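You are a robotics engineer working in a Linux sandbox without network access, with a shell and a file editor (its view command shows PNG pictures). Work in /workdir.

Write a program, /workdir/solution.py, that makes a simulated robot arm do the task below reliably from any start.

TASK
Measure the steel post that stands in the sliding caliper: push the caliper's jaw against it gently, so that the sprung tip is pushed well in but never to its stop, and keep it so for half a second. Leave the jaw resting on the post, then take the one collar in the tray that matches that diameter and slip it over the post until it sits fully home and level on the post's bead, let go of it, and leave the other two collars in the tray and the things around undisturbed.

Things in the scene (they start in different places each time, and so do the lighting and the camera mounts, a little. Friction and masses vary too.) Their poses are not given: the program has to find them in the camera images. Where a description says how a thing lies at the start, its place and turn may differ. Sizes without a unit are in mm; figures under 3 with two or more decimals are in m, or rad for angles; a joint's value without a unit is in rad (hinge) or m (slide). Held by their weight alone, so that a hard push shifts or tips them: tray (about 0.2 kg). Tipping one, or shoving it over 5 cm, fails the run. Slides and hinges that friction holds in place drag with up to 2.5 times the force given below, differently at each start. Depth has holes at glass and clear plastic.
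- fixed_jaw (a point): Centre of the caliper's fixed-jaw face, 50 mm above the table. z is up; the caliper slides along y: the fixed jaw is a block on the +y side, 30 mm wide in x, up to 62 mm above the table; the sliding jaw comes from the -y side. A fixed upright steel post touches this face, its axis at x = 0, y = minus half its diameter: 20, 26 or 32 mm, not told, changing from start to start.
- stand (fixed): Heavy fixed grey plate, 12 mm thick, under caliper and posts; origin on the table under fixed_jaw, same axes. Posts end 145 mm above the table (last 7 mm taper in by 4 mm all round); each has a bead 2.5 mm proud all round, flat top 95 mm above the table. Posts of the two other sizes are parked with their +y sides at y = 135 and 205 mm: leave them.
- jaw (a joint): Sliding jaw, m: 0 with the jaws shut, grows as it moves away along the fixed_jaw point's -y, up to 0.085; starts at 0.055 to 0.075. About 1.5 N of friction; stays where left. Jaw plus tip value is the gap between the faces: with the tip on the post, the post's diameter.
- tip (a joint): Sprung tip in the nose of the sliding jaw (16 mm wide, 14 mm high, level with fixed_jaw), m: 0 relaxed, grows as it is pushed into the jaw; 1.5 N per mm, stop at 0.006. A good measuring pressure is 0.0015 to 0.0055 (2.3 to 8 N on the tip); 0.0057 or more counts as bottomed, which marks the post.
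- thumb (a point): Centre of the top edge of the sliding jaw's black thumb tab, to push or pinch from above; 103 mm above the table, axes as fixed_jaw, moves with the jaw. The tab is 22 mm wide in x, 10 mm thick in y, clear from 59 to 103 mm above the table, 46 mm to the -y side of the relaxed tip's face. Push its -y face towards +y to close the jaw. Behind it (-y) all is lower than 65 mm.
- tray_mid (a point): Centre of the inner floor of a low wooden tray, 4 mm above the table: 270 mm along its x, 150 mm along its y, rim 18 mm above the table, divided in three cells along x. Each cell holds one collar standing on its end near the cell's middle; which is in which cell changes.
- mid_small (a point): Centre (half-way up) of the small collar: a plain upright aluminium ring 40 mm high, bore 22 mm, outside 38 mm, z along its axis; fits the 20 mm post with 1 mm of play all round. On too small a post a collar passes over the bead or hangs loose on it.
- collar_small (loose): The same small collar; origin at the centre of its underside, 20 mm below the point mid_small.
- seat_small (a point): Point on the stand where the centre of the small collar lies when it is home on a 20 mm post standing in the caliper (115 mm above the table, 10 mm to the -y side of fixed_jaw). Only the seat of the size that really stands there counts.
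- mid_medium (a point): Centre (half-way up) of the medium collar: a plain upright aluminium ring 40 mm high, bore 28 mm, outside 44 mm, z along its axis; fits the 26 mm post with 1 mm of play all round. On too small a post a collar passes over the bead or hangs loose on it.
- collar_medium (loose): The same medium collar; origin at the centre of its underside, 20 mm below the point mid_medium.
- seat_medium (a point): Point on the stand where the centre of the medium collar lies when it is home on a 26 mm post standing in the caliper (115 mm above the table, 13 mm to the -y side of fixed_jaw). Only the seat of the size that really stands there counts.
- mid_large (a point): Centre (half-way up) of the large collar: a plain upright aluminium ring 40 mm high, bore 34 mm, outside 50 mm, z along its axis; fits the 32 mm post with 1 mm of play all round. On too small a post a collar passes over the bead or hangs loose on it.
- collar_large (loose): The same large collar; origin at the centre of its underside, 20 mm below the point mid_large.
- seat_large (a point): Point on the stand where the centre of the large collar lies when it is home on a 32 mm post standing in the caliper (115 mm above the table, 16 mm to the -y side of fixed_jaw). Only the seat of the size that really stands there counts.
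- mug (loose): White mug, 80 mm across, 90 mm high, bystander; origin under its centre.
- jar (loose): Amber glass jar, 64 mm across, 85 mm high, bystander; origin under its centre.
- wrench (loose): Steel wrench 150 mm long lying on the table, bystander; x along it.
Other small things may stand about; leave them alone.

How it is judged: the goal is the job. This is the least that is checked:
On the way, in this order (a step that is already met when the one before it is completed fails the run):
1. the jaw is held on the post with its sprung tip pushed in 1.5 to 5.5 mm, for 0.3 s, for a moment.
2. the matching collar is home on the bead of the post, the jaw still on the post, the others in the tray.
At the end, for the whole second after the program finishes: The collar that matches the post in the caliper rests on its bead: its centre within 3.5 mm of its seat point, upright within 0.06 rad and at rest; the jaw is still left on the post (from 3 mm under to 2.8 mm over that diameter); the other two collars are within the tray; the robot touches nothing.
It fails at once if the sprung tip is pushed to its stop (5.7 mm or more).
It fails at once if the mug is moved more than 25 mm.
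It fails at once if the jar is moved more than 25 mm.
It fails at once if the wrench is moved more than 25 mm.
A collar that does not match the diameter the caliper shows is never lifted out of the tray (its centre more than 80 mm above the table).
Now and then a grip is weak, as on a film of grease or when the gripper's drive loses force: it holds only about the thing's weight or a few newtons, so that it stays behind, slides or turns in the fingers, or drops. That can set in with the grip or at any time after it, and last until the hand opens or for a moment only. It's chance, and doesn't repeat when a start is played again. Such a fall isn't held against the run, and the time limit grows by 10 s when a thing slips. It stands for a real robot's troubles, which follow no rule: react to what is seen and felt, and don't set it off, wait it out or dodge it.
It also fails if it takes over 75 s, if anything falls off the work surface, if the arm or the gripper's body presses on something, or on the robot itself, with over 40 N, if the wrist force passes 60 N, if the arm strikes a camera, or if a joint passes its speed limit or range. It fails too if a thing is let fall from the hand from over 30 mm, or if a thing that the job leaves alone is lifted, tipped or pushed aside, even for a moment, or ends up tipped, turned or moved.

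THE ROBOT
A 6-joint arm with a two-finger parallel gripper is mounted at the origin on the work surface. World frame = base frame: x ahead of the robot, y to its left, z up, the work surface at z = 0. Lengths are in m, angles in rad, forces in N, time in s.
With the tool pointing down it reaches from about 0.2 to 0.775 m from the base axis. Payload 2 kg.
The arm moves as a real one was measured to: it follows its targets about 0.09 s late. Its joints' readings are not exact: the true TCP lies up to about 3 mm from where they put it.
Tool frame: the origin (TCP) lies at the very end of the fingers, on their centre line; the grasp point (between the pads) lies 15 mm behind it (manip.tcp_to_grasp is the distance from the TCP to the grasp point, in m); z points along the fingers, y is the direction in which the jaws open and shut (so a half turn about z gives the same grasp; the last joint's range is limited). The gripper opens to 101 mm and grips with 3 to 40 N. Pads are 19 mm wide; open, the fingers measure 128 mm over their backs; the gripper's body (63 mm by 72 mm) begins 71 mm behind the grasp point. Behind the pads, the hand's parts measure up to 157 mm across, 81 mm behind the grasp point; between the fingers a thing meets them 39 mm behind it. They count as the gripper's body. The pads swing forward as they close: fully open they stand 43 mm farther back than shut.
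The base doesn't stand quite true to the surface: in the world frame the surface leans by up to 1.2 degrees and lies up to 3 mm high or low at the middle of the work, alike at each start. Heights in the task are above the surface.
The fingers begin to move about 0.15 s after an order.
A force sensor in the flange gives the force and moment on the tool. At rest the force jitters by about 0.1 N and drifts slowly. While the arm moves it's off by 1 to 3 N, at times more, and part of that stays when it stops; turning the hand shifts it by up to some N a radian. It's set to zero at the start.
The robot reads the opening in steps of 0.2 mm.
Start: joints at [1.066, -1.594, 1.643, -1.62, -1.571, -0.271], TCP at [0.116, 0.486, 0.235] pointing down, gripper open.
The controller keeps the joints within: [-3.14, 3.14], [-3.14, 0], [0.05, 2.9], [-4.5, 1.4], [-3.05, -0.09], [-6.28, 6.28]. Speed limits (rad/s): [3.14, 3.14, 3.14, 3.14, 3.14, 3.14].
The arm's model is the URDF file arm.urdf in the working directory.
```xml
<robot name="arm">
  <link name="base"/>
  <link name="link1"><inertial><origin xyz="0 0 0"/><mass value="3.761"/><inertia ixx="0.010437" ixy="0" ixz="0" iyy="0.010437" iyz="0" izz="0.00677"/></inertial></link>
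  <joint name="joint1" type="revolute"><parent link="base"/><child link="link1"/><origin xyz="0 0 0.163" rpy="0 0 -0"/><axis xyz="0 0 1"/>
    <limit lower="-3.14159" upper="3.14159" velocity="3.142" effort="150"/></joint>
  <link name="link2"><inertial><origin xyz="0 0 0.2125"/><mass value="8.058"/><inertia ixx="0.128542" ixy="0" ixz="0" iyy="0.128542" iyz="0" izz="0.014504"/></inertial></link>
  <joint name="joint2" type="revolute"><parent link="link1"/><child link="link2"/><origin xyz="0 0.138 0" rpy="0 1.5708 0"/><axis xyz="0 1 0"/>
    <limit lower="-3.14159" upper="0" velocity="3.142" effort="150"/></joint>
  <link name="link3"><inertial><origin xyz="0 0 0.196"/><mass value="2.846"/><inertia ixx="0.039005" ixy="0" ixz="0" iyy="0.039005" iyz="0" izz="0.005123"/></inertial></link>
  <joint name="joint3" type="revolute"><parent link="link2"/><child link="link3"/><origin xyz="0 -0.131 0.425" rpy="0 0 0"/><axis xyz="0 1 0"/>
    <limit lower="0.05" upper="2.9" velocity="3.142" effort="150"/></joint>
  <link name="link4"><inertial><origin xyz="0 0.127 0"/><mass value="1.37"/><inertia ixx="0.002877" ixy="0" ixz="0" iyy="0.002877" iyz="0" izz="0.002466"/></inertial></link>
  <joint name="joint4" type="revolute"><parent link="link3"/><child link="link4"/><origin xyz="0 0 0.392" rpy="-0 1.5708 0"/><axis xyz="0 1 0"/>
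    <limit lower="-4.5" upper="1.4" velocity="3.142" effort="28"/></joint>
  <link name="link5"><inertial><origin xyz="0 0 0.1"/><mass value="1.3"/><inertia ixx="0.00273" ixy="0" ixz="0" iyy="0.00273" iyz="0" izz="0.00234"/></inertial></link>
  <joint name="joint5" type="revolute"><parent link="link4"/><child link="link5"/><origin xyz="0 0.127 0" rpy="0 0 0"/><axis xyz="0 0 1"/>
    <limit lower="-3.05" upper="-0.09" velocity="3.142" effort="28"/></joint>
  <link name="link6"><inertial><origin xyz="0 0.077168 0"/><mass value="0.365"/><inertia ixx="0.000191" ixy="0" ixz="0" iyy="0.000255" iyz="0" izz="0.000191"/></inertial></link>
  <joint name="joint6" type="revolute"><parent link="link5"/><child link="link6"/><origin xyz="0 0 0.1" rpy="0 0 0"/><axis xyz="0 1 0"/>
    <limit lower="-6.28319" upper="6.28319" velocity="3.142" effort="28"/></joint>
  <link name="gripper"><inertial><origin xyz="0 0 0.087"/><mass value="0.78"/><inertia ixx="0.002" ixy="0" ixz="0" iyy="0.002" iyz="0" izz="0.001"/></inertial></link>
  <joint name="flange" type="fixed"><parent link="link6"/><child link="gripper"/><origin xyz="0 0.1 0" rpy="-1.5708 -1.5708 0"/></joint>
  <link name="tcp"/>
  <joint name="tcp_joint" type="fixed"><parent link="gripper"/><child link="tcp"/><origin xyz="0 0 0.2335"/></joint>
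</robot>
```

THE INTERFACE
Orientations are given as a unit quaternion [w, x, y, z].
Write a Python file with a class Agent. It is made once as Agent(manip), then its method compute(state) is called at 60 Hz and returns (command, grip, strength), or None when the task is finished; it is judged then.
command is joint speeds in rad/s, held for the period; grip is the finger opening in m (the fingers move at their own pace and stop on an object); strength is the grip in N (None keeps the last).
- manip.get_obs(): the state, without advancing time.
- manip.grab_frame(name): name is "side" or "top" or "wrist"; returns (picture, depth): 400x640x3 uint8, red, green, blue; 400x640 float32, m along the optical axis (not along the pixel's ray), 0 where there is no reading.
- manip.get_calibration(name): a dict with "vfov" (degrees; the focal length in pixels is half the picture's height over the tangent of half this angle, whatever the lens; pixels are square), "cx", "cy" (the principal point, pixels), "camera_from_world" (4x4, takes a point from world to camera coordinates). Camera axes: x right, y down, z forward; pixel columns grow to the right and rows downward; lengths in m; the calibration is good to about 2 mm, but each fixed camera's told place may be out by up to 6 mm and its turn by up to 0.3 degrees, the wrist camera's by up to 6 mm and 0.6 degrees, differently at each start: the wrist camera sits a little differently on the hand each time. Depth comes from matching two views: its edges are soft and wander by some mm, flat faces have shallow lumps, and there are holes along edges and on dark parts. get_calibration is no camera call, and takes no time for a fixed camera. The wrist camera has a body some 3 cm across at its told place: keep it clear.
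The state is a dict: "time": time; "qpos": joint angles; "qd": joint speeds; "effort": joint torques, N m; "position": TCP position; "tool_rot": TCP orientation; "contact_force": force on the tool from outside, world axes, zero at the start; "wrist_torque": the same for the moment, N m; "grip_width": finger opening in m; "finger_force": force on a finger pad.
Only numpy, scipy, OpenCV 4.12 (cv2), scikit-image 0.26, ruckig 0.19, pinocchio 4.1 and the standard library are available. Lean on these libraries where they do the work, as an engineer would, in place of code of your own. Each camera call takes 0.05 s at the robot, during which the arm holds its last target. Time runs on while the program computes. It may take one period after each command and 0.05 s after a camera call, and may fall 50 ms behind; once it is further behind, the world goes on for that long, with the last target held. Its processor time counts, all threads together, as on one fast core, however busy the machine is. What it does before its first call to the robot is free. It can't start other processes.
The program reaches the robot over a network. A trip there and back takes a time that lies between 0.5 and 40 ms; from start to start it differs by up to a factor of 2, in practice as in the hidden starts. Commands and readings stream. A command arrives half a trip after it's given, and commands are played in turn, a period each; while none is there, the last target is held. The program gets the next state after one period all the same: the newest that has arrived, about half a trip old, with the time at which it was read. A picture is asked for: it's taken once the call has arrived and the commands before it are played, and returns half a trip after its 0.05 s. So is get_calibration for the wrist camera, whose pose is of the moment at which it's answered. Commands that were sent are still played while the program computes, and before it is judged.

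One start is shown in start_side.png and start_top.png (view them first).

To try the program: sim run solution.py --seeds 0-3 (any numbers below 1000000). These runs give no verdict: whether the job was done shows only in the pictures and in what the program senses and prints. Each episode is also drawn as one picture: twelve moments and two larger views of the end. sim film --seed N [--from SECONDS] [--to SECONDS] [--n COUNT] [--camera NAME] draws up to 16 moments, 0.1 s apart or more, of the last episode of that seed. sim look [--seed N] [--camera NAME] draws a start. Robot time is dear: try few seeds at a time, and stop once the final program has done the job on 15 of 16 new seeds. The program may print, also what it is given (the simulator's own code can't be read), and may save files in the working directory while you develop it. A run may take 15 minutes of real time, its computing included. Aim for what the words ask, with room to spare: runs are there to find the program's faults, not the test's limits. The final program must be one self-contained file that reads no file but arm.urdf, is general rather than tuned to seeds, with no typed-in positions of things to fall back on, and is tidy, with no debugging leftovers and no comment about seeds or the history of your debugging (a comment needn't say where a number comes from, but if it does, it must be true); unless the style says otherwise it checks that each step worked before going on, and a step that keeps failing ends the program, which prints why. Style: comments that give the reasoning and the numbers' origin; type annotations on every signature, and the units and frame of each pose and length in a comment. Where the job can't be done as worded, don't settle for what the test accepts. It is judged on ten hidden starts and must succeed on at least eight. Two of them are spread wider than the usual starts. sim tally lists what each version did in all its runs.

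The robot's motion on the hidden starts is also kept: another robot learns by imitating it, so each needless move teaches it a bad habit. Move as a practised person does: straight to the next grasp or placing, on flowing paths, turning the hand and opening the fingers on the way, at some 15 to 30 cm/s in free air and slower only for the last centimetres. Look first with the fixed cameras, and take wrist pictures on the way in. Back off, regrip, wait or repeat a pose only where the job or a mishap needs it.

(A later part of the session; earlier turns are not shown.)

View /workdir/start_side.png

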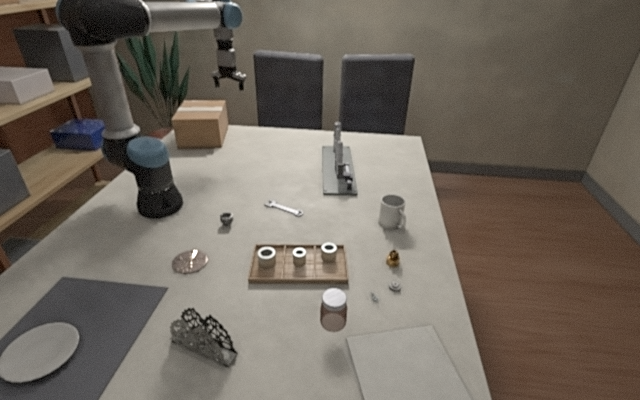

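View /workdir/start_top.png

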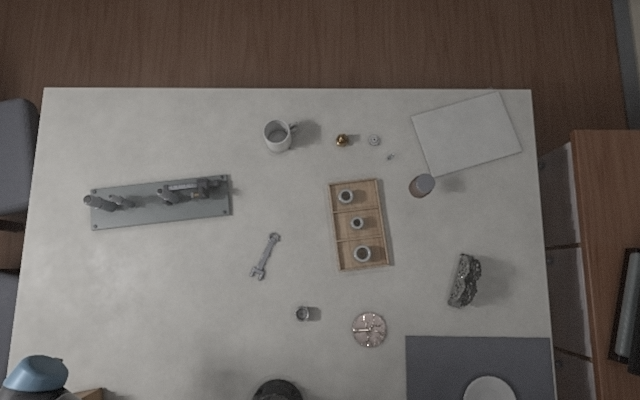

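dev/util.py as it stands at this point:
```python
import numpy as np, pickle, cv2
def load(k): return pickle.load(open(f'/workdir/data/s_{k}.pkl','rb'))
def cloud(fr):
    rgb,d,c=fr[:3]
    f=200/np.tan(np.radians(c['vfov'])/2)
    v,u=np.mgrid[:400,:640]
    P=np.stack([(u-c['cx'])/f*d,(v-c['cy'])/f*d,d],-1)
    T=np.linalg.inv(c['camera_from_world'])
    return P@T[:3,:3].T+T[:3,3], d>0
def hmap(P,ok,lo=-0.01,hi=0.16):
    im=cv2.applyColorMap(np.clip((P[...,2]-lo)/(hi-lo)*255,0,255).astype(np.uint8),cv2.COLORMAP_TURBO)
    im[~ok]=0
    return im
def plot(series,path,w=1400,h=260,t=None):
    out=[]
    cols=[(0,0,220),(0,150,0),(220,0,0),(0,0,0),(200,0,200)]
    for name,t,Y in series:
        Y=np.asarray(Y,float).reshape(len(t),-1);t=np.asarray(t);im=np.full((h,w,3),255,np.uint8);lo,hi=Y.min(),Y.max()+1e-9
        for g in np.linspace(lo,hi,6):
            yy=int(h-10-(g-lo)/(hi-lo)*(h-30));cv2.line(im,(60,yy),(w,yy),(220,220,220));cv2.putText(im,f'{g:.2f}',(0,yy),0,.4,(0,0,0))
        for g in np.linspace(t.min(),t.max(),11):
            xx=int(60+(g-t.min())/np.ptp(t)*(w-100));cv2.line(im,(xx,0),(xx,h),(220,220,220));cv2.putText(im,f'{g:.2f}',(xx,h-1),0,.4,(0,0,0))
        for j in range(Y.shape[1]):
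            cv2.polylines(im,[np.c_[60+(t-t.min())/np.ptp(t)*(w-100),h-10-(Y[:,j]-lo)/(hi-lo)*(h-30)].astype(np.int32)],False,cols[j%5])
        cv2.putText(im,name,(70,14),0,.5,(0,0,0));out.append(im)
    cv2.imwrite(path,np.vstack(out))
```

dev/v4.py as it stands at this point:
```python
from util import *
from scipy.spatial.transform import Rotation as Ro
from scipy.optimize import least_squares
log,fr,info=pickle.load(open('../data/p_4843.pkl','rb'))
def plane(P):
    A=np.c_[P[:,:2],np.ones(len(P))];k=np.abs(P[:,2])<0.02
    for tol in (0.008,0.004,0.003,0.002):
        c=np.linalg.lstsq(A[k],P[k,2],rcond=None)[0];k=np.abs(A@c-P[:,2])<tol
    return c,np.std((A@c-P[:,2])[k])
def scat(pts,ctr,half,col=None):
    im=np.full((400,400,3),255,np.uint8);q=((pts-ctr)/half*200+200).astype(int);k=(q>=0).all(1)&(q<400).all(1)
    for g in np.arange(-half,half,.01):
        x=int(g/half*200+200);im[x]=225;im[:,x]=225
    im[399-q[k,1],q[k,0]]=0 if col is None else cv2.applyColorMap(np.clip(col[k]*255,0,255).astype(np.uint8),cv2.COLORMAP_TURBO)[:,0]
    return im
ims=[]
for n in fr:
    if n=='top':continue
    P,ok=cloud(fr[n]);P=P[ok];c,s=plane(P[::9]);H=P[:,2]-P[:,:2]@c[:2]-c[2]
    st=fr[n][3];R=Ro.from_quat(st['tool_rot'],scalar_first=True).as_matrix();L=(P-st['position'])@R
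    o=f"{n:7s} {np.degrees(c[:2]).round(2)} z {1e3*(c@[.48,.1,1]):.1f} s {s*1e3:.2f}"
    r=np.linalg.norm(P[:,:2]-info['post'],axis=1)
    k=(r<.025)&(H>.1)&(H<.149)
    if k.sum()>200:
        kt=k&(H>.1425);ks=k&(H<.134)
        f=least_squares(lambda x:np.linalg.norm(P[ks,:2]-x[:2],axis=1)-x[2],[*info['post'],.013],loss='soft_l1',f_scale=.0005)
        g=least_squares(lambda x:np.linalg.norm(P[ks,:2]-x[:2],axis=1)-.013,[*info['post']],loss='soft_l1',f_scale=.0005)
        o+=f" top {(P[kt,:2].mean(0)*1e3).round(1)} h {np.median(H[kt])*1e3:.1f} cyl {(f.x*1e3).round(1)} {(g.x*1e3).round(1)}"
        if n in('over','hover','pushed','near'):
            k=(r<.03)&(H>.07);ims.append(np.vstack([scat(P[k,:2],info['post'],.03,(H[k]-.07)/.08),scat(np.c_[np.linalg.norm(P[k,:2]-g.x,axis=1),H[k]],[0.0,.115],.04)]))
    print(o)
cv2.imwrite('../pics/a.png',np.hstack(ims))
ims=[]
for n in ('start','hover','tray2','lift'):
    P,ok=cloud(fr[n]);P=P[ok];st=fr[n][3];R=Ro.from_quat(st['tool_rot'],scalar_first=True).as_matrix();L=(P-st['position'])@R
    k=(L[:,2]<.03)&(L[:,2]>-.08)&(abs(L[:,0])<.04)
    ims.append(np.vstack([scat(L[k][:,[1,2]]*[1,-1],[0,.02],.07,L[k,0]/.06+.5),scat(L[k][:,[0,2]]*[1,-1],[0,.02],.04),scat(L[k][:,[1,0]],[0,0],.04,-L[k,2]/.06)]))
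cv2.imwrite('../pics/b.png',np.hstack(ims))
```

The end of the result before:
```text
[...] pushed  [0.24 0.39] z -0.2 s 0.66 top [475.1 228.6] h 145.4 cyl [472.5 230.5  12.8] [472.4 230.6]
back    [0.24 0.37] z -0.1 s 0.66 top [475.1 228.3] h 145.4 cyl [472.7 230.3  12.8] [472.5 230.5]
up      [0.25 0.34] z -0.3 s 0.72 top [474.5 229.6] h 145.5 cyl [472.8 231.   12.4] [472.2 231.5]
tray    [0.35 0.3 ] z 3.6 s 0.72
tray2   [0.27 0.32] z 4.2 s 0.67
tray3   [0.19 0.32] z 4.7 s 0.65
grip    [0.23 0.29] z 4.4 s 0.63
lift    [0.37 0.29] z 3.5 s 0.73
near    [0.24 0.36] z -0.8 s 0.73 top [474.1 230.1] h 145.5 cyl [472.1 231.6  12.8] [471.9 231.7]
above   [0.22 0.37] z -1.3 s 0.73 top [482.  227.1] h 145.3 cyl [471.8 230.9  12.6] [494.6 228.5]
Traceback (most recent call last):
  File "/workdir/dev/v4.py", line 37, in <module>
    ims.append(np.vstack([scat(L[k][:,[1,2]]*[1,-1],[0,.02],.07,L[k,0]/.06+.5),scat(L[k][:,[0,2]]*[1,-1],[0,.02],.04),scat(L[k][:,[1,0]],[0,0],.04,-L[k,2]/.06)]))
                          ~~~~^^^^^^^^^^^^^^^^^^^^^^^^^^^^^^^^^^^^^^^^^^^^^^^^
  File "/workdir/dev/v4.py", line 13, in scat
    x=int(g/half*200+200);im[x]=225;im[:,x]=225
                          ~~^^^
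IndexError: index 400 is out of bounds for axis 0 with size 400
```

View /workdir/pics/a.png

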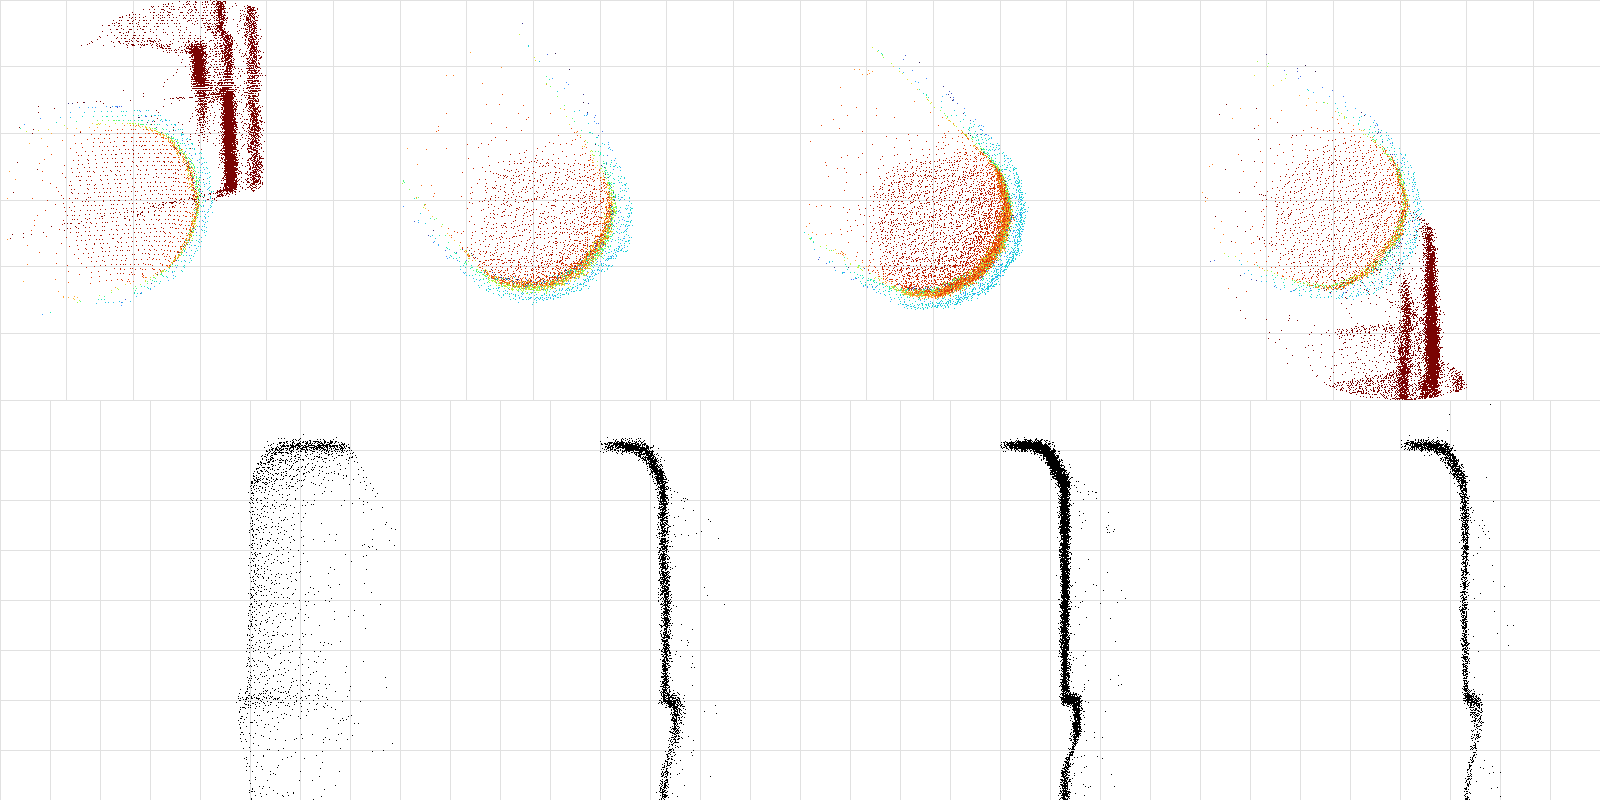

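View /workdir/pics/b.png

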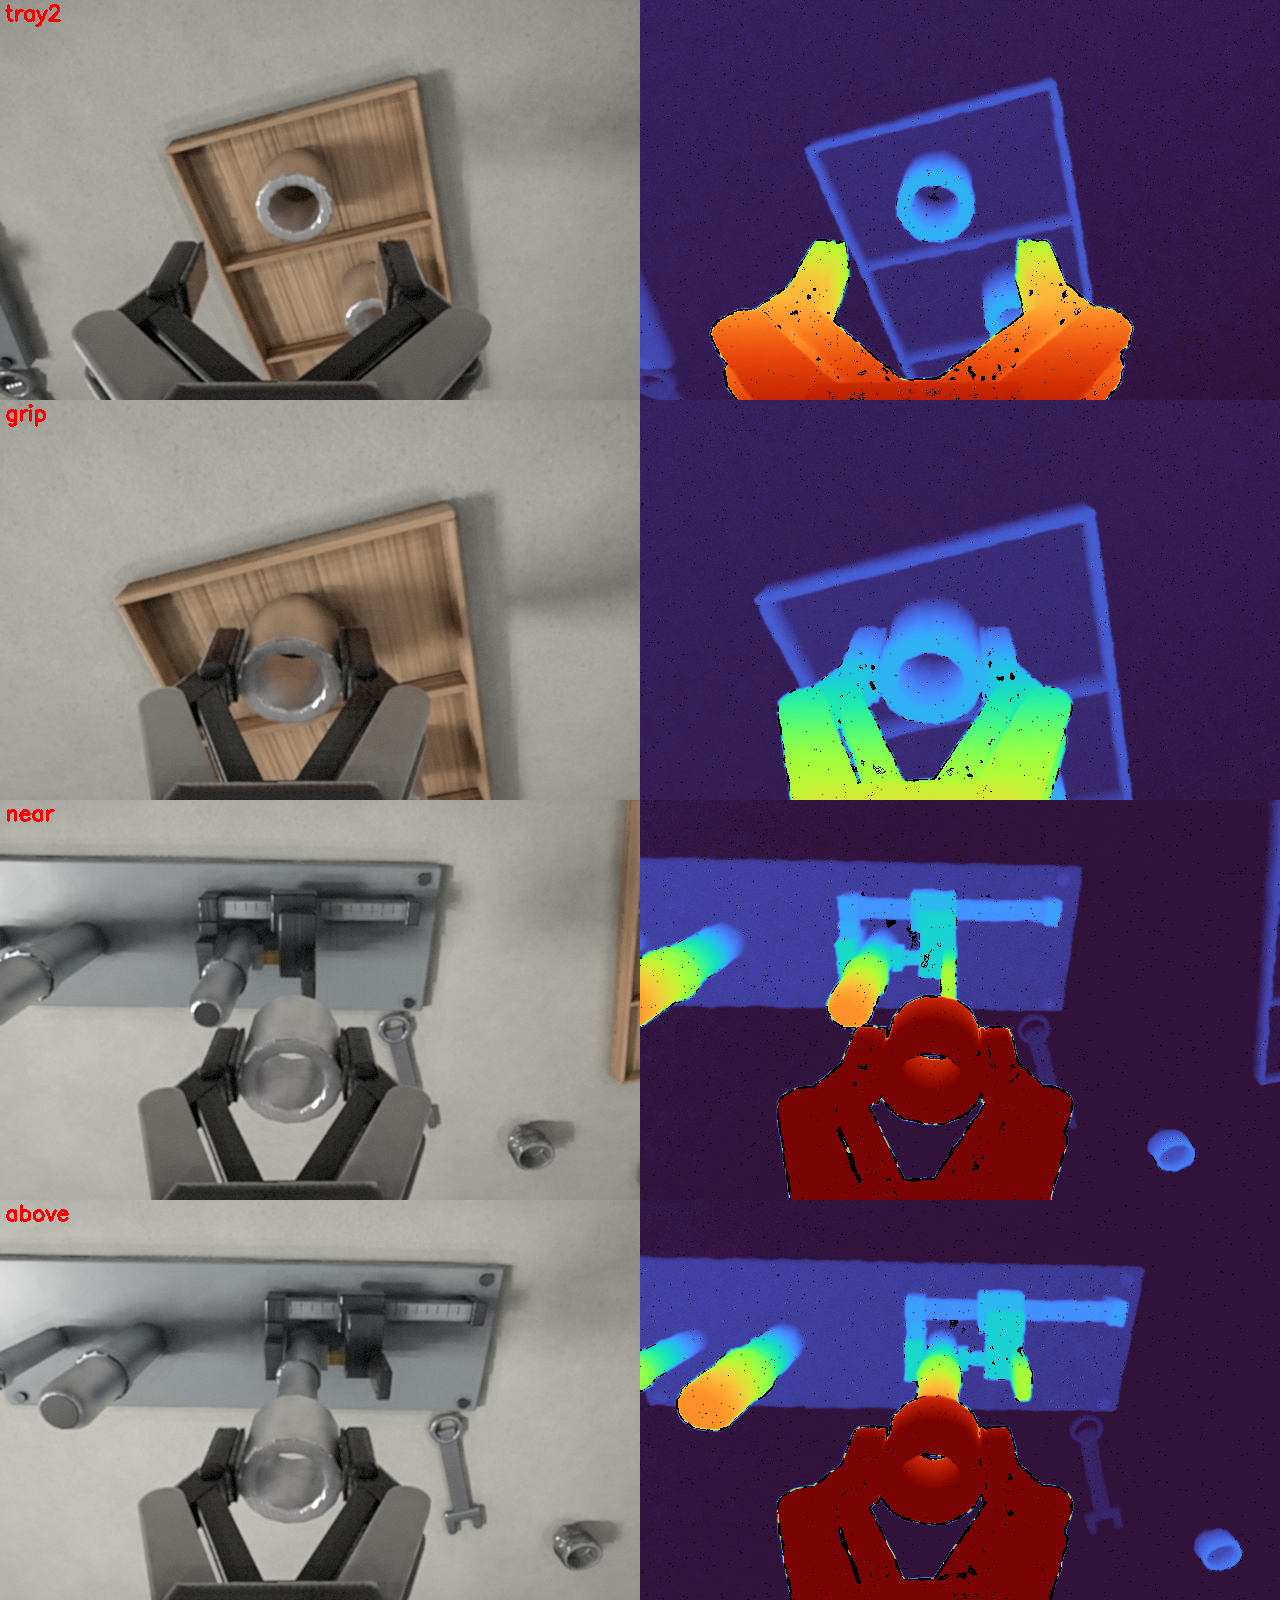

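```bash
cd /workdir/dev; sed -i 's/x=int(g\/half\*200+200);/x=min(399,int(g\/half*200+200));/' v4.py; python3 v4.py >/dev/null 2>&1
cat > v5.py <<'E'
from util import *
from scipy.spatial.transform import Rotation as Ro
for k in range(8):
    d=load(k);P,ok=cloud(d['wrist']);P=P[ok];st=d['state'];R=Ro.from_quat(st['tool_rot'],scalar_first=True).as_matrix();L=(P-st['position'])@R*1e3
    o=''
    for s in(-1,1):
        m=(abs(L[:,0])<25)&(s*L[:,1]>35)&(s*L[:,1]<80)&(L[:,2]>-62)&(L[:,2]<-20)
        Q=L[m];x=np.percentile(Q[:,0],75);f=Q[abs(Q[:,0]-x)<1.5];z=np.percentile(f[:,2],99);g=f[f[:,2]>z-12]
        o+=f' | {m.sum()} x {np.median(f[:,0]):.1f} z {z:.1f} y {np.percentile(g[:,1],[2,50,98]).round(1)}'
    print(k,o)
E
python3 v5.py
```

View /workdir/pics/b.png

```text
0  | 1707 x 4.0 z -47.1 y [-59.8 -53.4 -48.4] | 1598 x 4.3 z -46.1 y [52.5 58.  64.2]
1  | 1836 x 5.2 z -46.7 y [-65.4 -59.2 -54.2] | 1494 x 5.4 z -46.2 y [46.5 52.3 58.4]
2  | 1995 x 3.2 z -45.5 y [-60.5 -53.9 -48.9] | 1586 x 2.9 z -45.9 y [51.6 56.9 63. ]
3  | 1756 x 8.1 z -47.3 y [-61.3 -54.7 -50. ] | 1497 x 8.0 z -47.1 y [50.7 56.5 62.6]
4  | 2442 x 7.3 z -40.7 y [-61.2 -55.  -50.1] | 1993 x 8.0 z -40.0 y [50.6 56.2 62.4]
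5  | 1491 x 7.7 z -49.0 y [-59.9 -53.8 -48.3] | 1274 x 8.1 z -48.8 y [52.6 57.8 63.9]
6  | 2295 x 11.7 z -42.0 y [-60.3 -53.6 -48.5] | 1872 x 11.1 z -42.5 y [52.  57.5 63.4]
7  | 1934 x 7.0 z -46.0 y [-63.2 -56.5 -51.8] | 1408 x 7.9 z -47.7 y [48.8 54.1 60.3]
```

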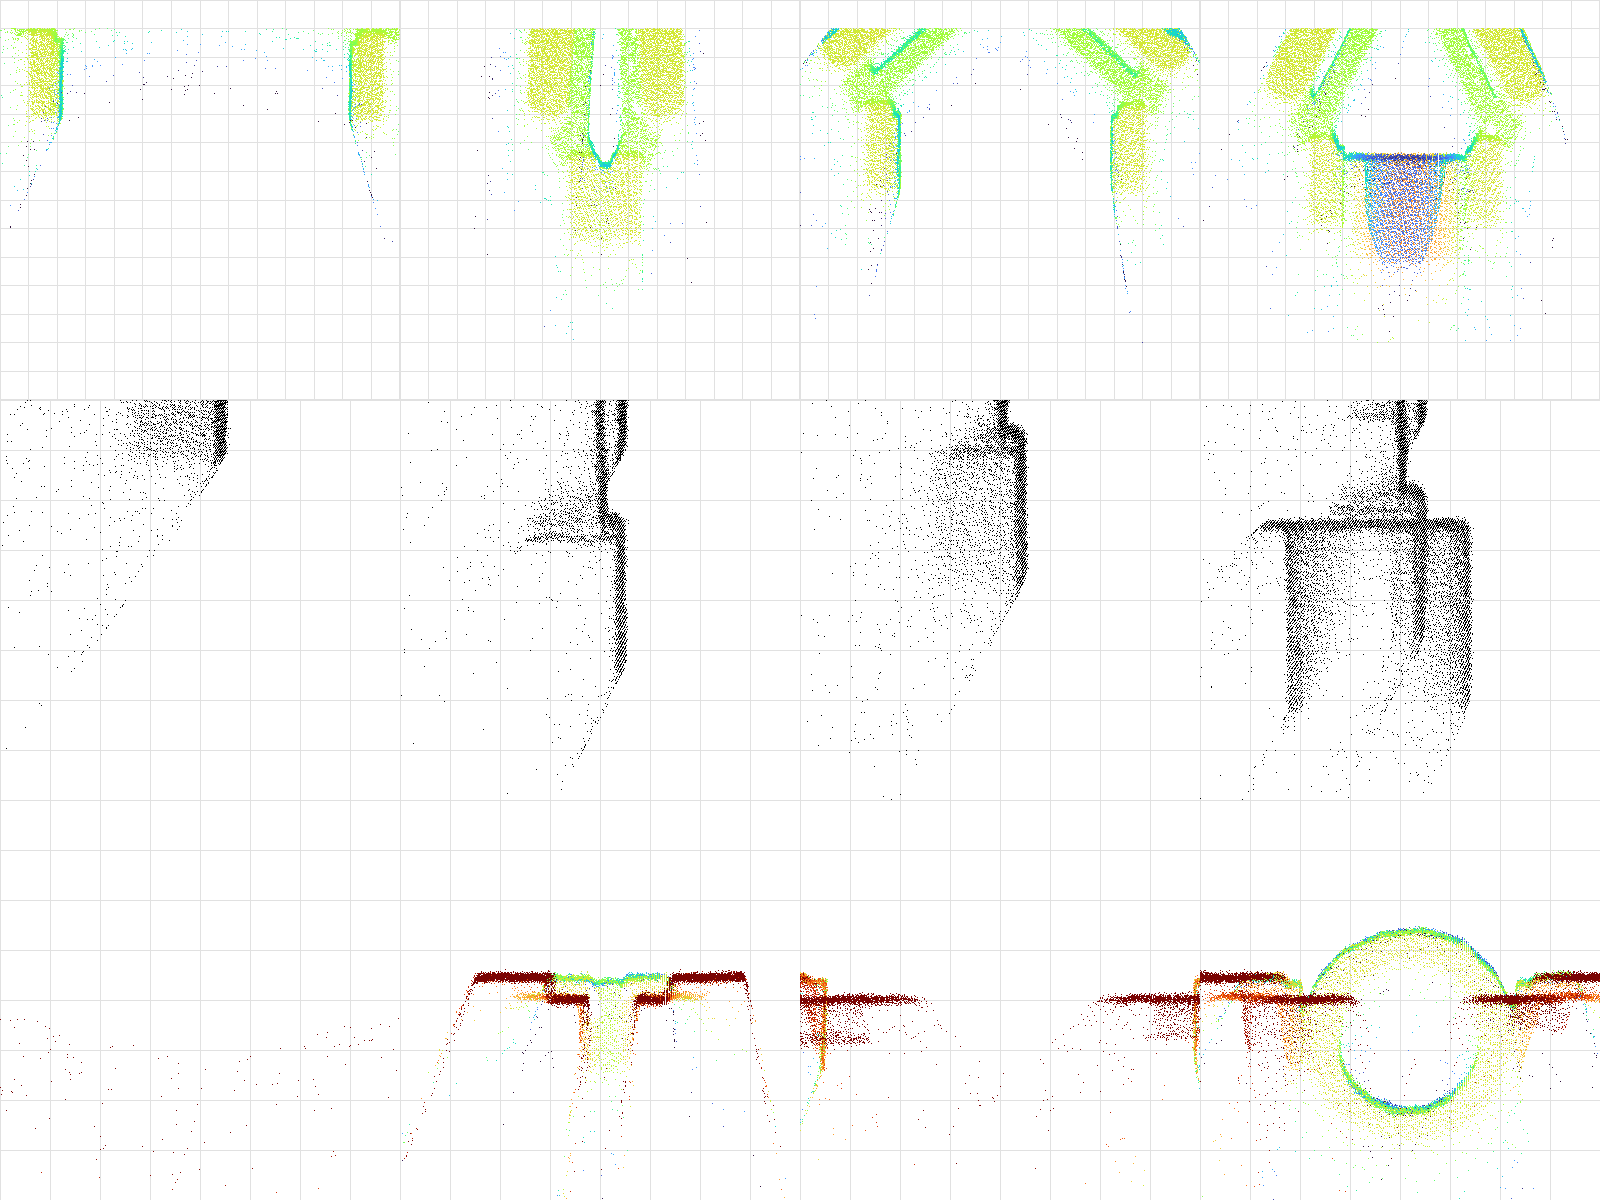

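```bash
cd /workdir/dev; cat > v6.py <<'E'
exec(open('v4.py').read().split('ims=[]')[0])
ims=[]
y=info['y'];x=np.array([y[1],-y[0]])
for n,c0 in (('hover',(.4732,.2315)),('pushed',(.4724,.2306)),('above',(.4718,.2311))):
    P,ok=cloud(fr[n]);P=P[ok];c,s=plane(P[::9]);H=P[:,2]-P[:,:2]@c[:2]-c[2]
    u=(P[:,:2]-c0)@y;v=(P[:,:2]-c0)@x
    k=(H>.03)&(H<.064)
    k2=(v>.004)&(v<.016);k3=(abs(v)<.02)&(H>.07)&(H<.107)
    ims.append(np.vstack([np.hstack([scat(np.c_[u,v][k],[0,.02],.04,(H[k]-.03)/.034),scat(np.c_[u,H][k2],[0,.04],.04),scat(np.c_[u,v][k3],[-.06,0],.05,(H[k3]-.07)/.037),scat(np.c_[u,H][abs(v)<.012],[-.06,.08],.05)])]))
    m=(H>.04)&(H<.058)&(v>.006)&(v<.015)&(abs(u-.013)<.008)&(np.hypot(u,v)>.0155);print(n,m.sum(),np.percentile(u[m],[25,50,75]) if m.any() else 0)
cv2.imwrite('../pics/a.png',np.vstack(ims))
E
python3 v6.py
```

View /workdir/pics/a.png

```text
hover 115 [0.01295936 0.01337152 0.01377927]
pushed 154 [0.01289697 0.01309114 0.01333336]
above 21 [0.01283009 0.01314323 0.01330369]
```

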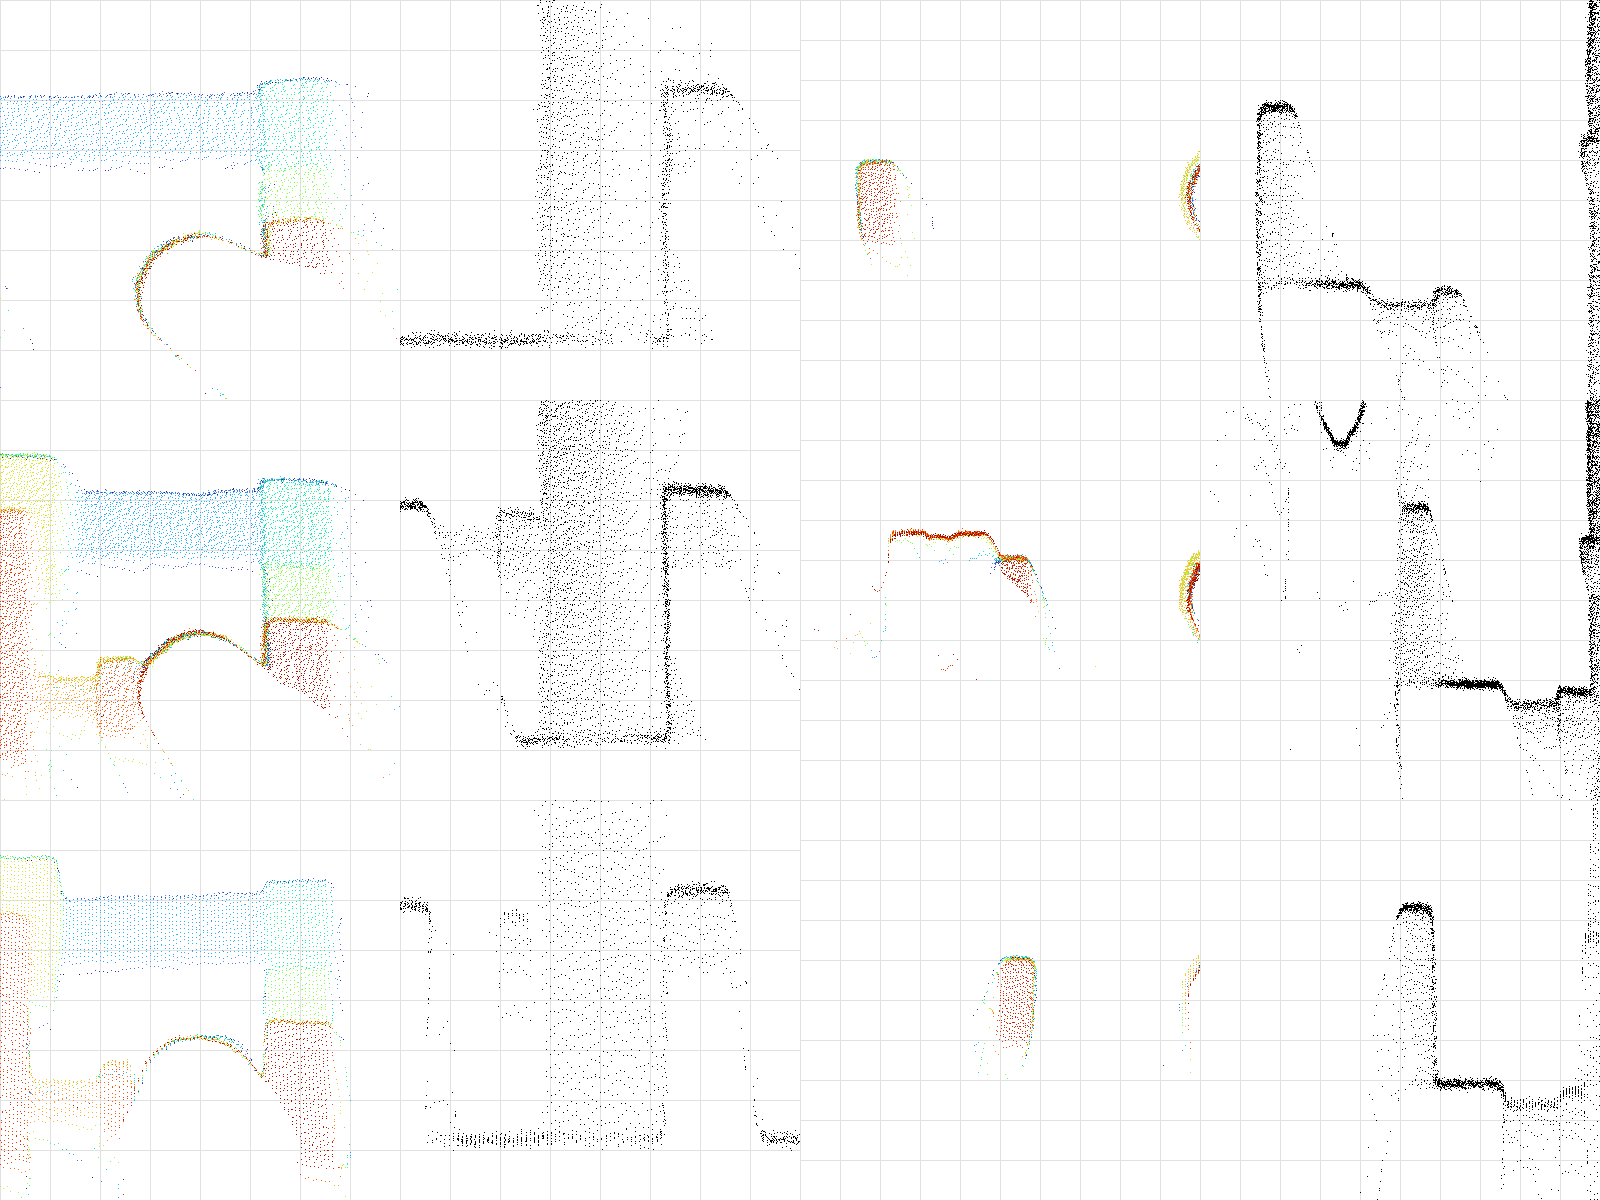

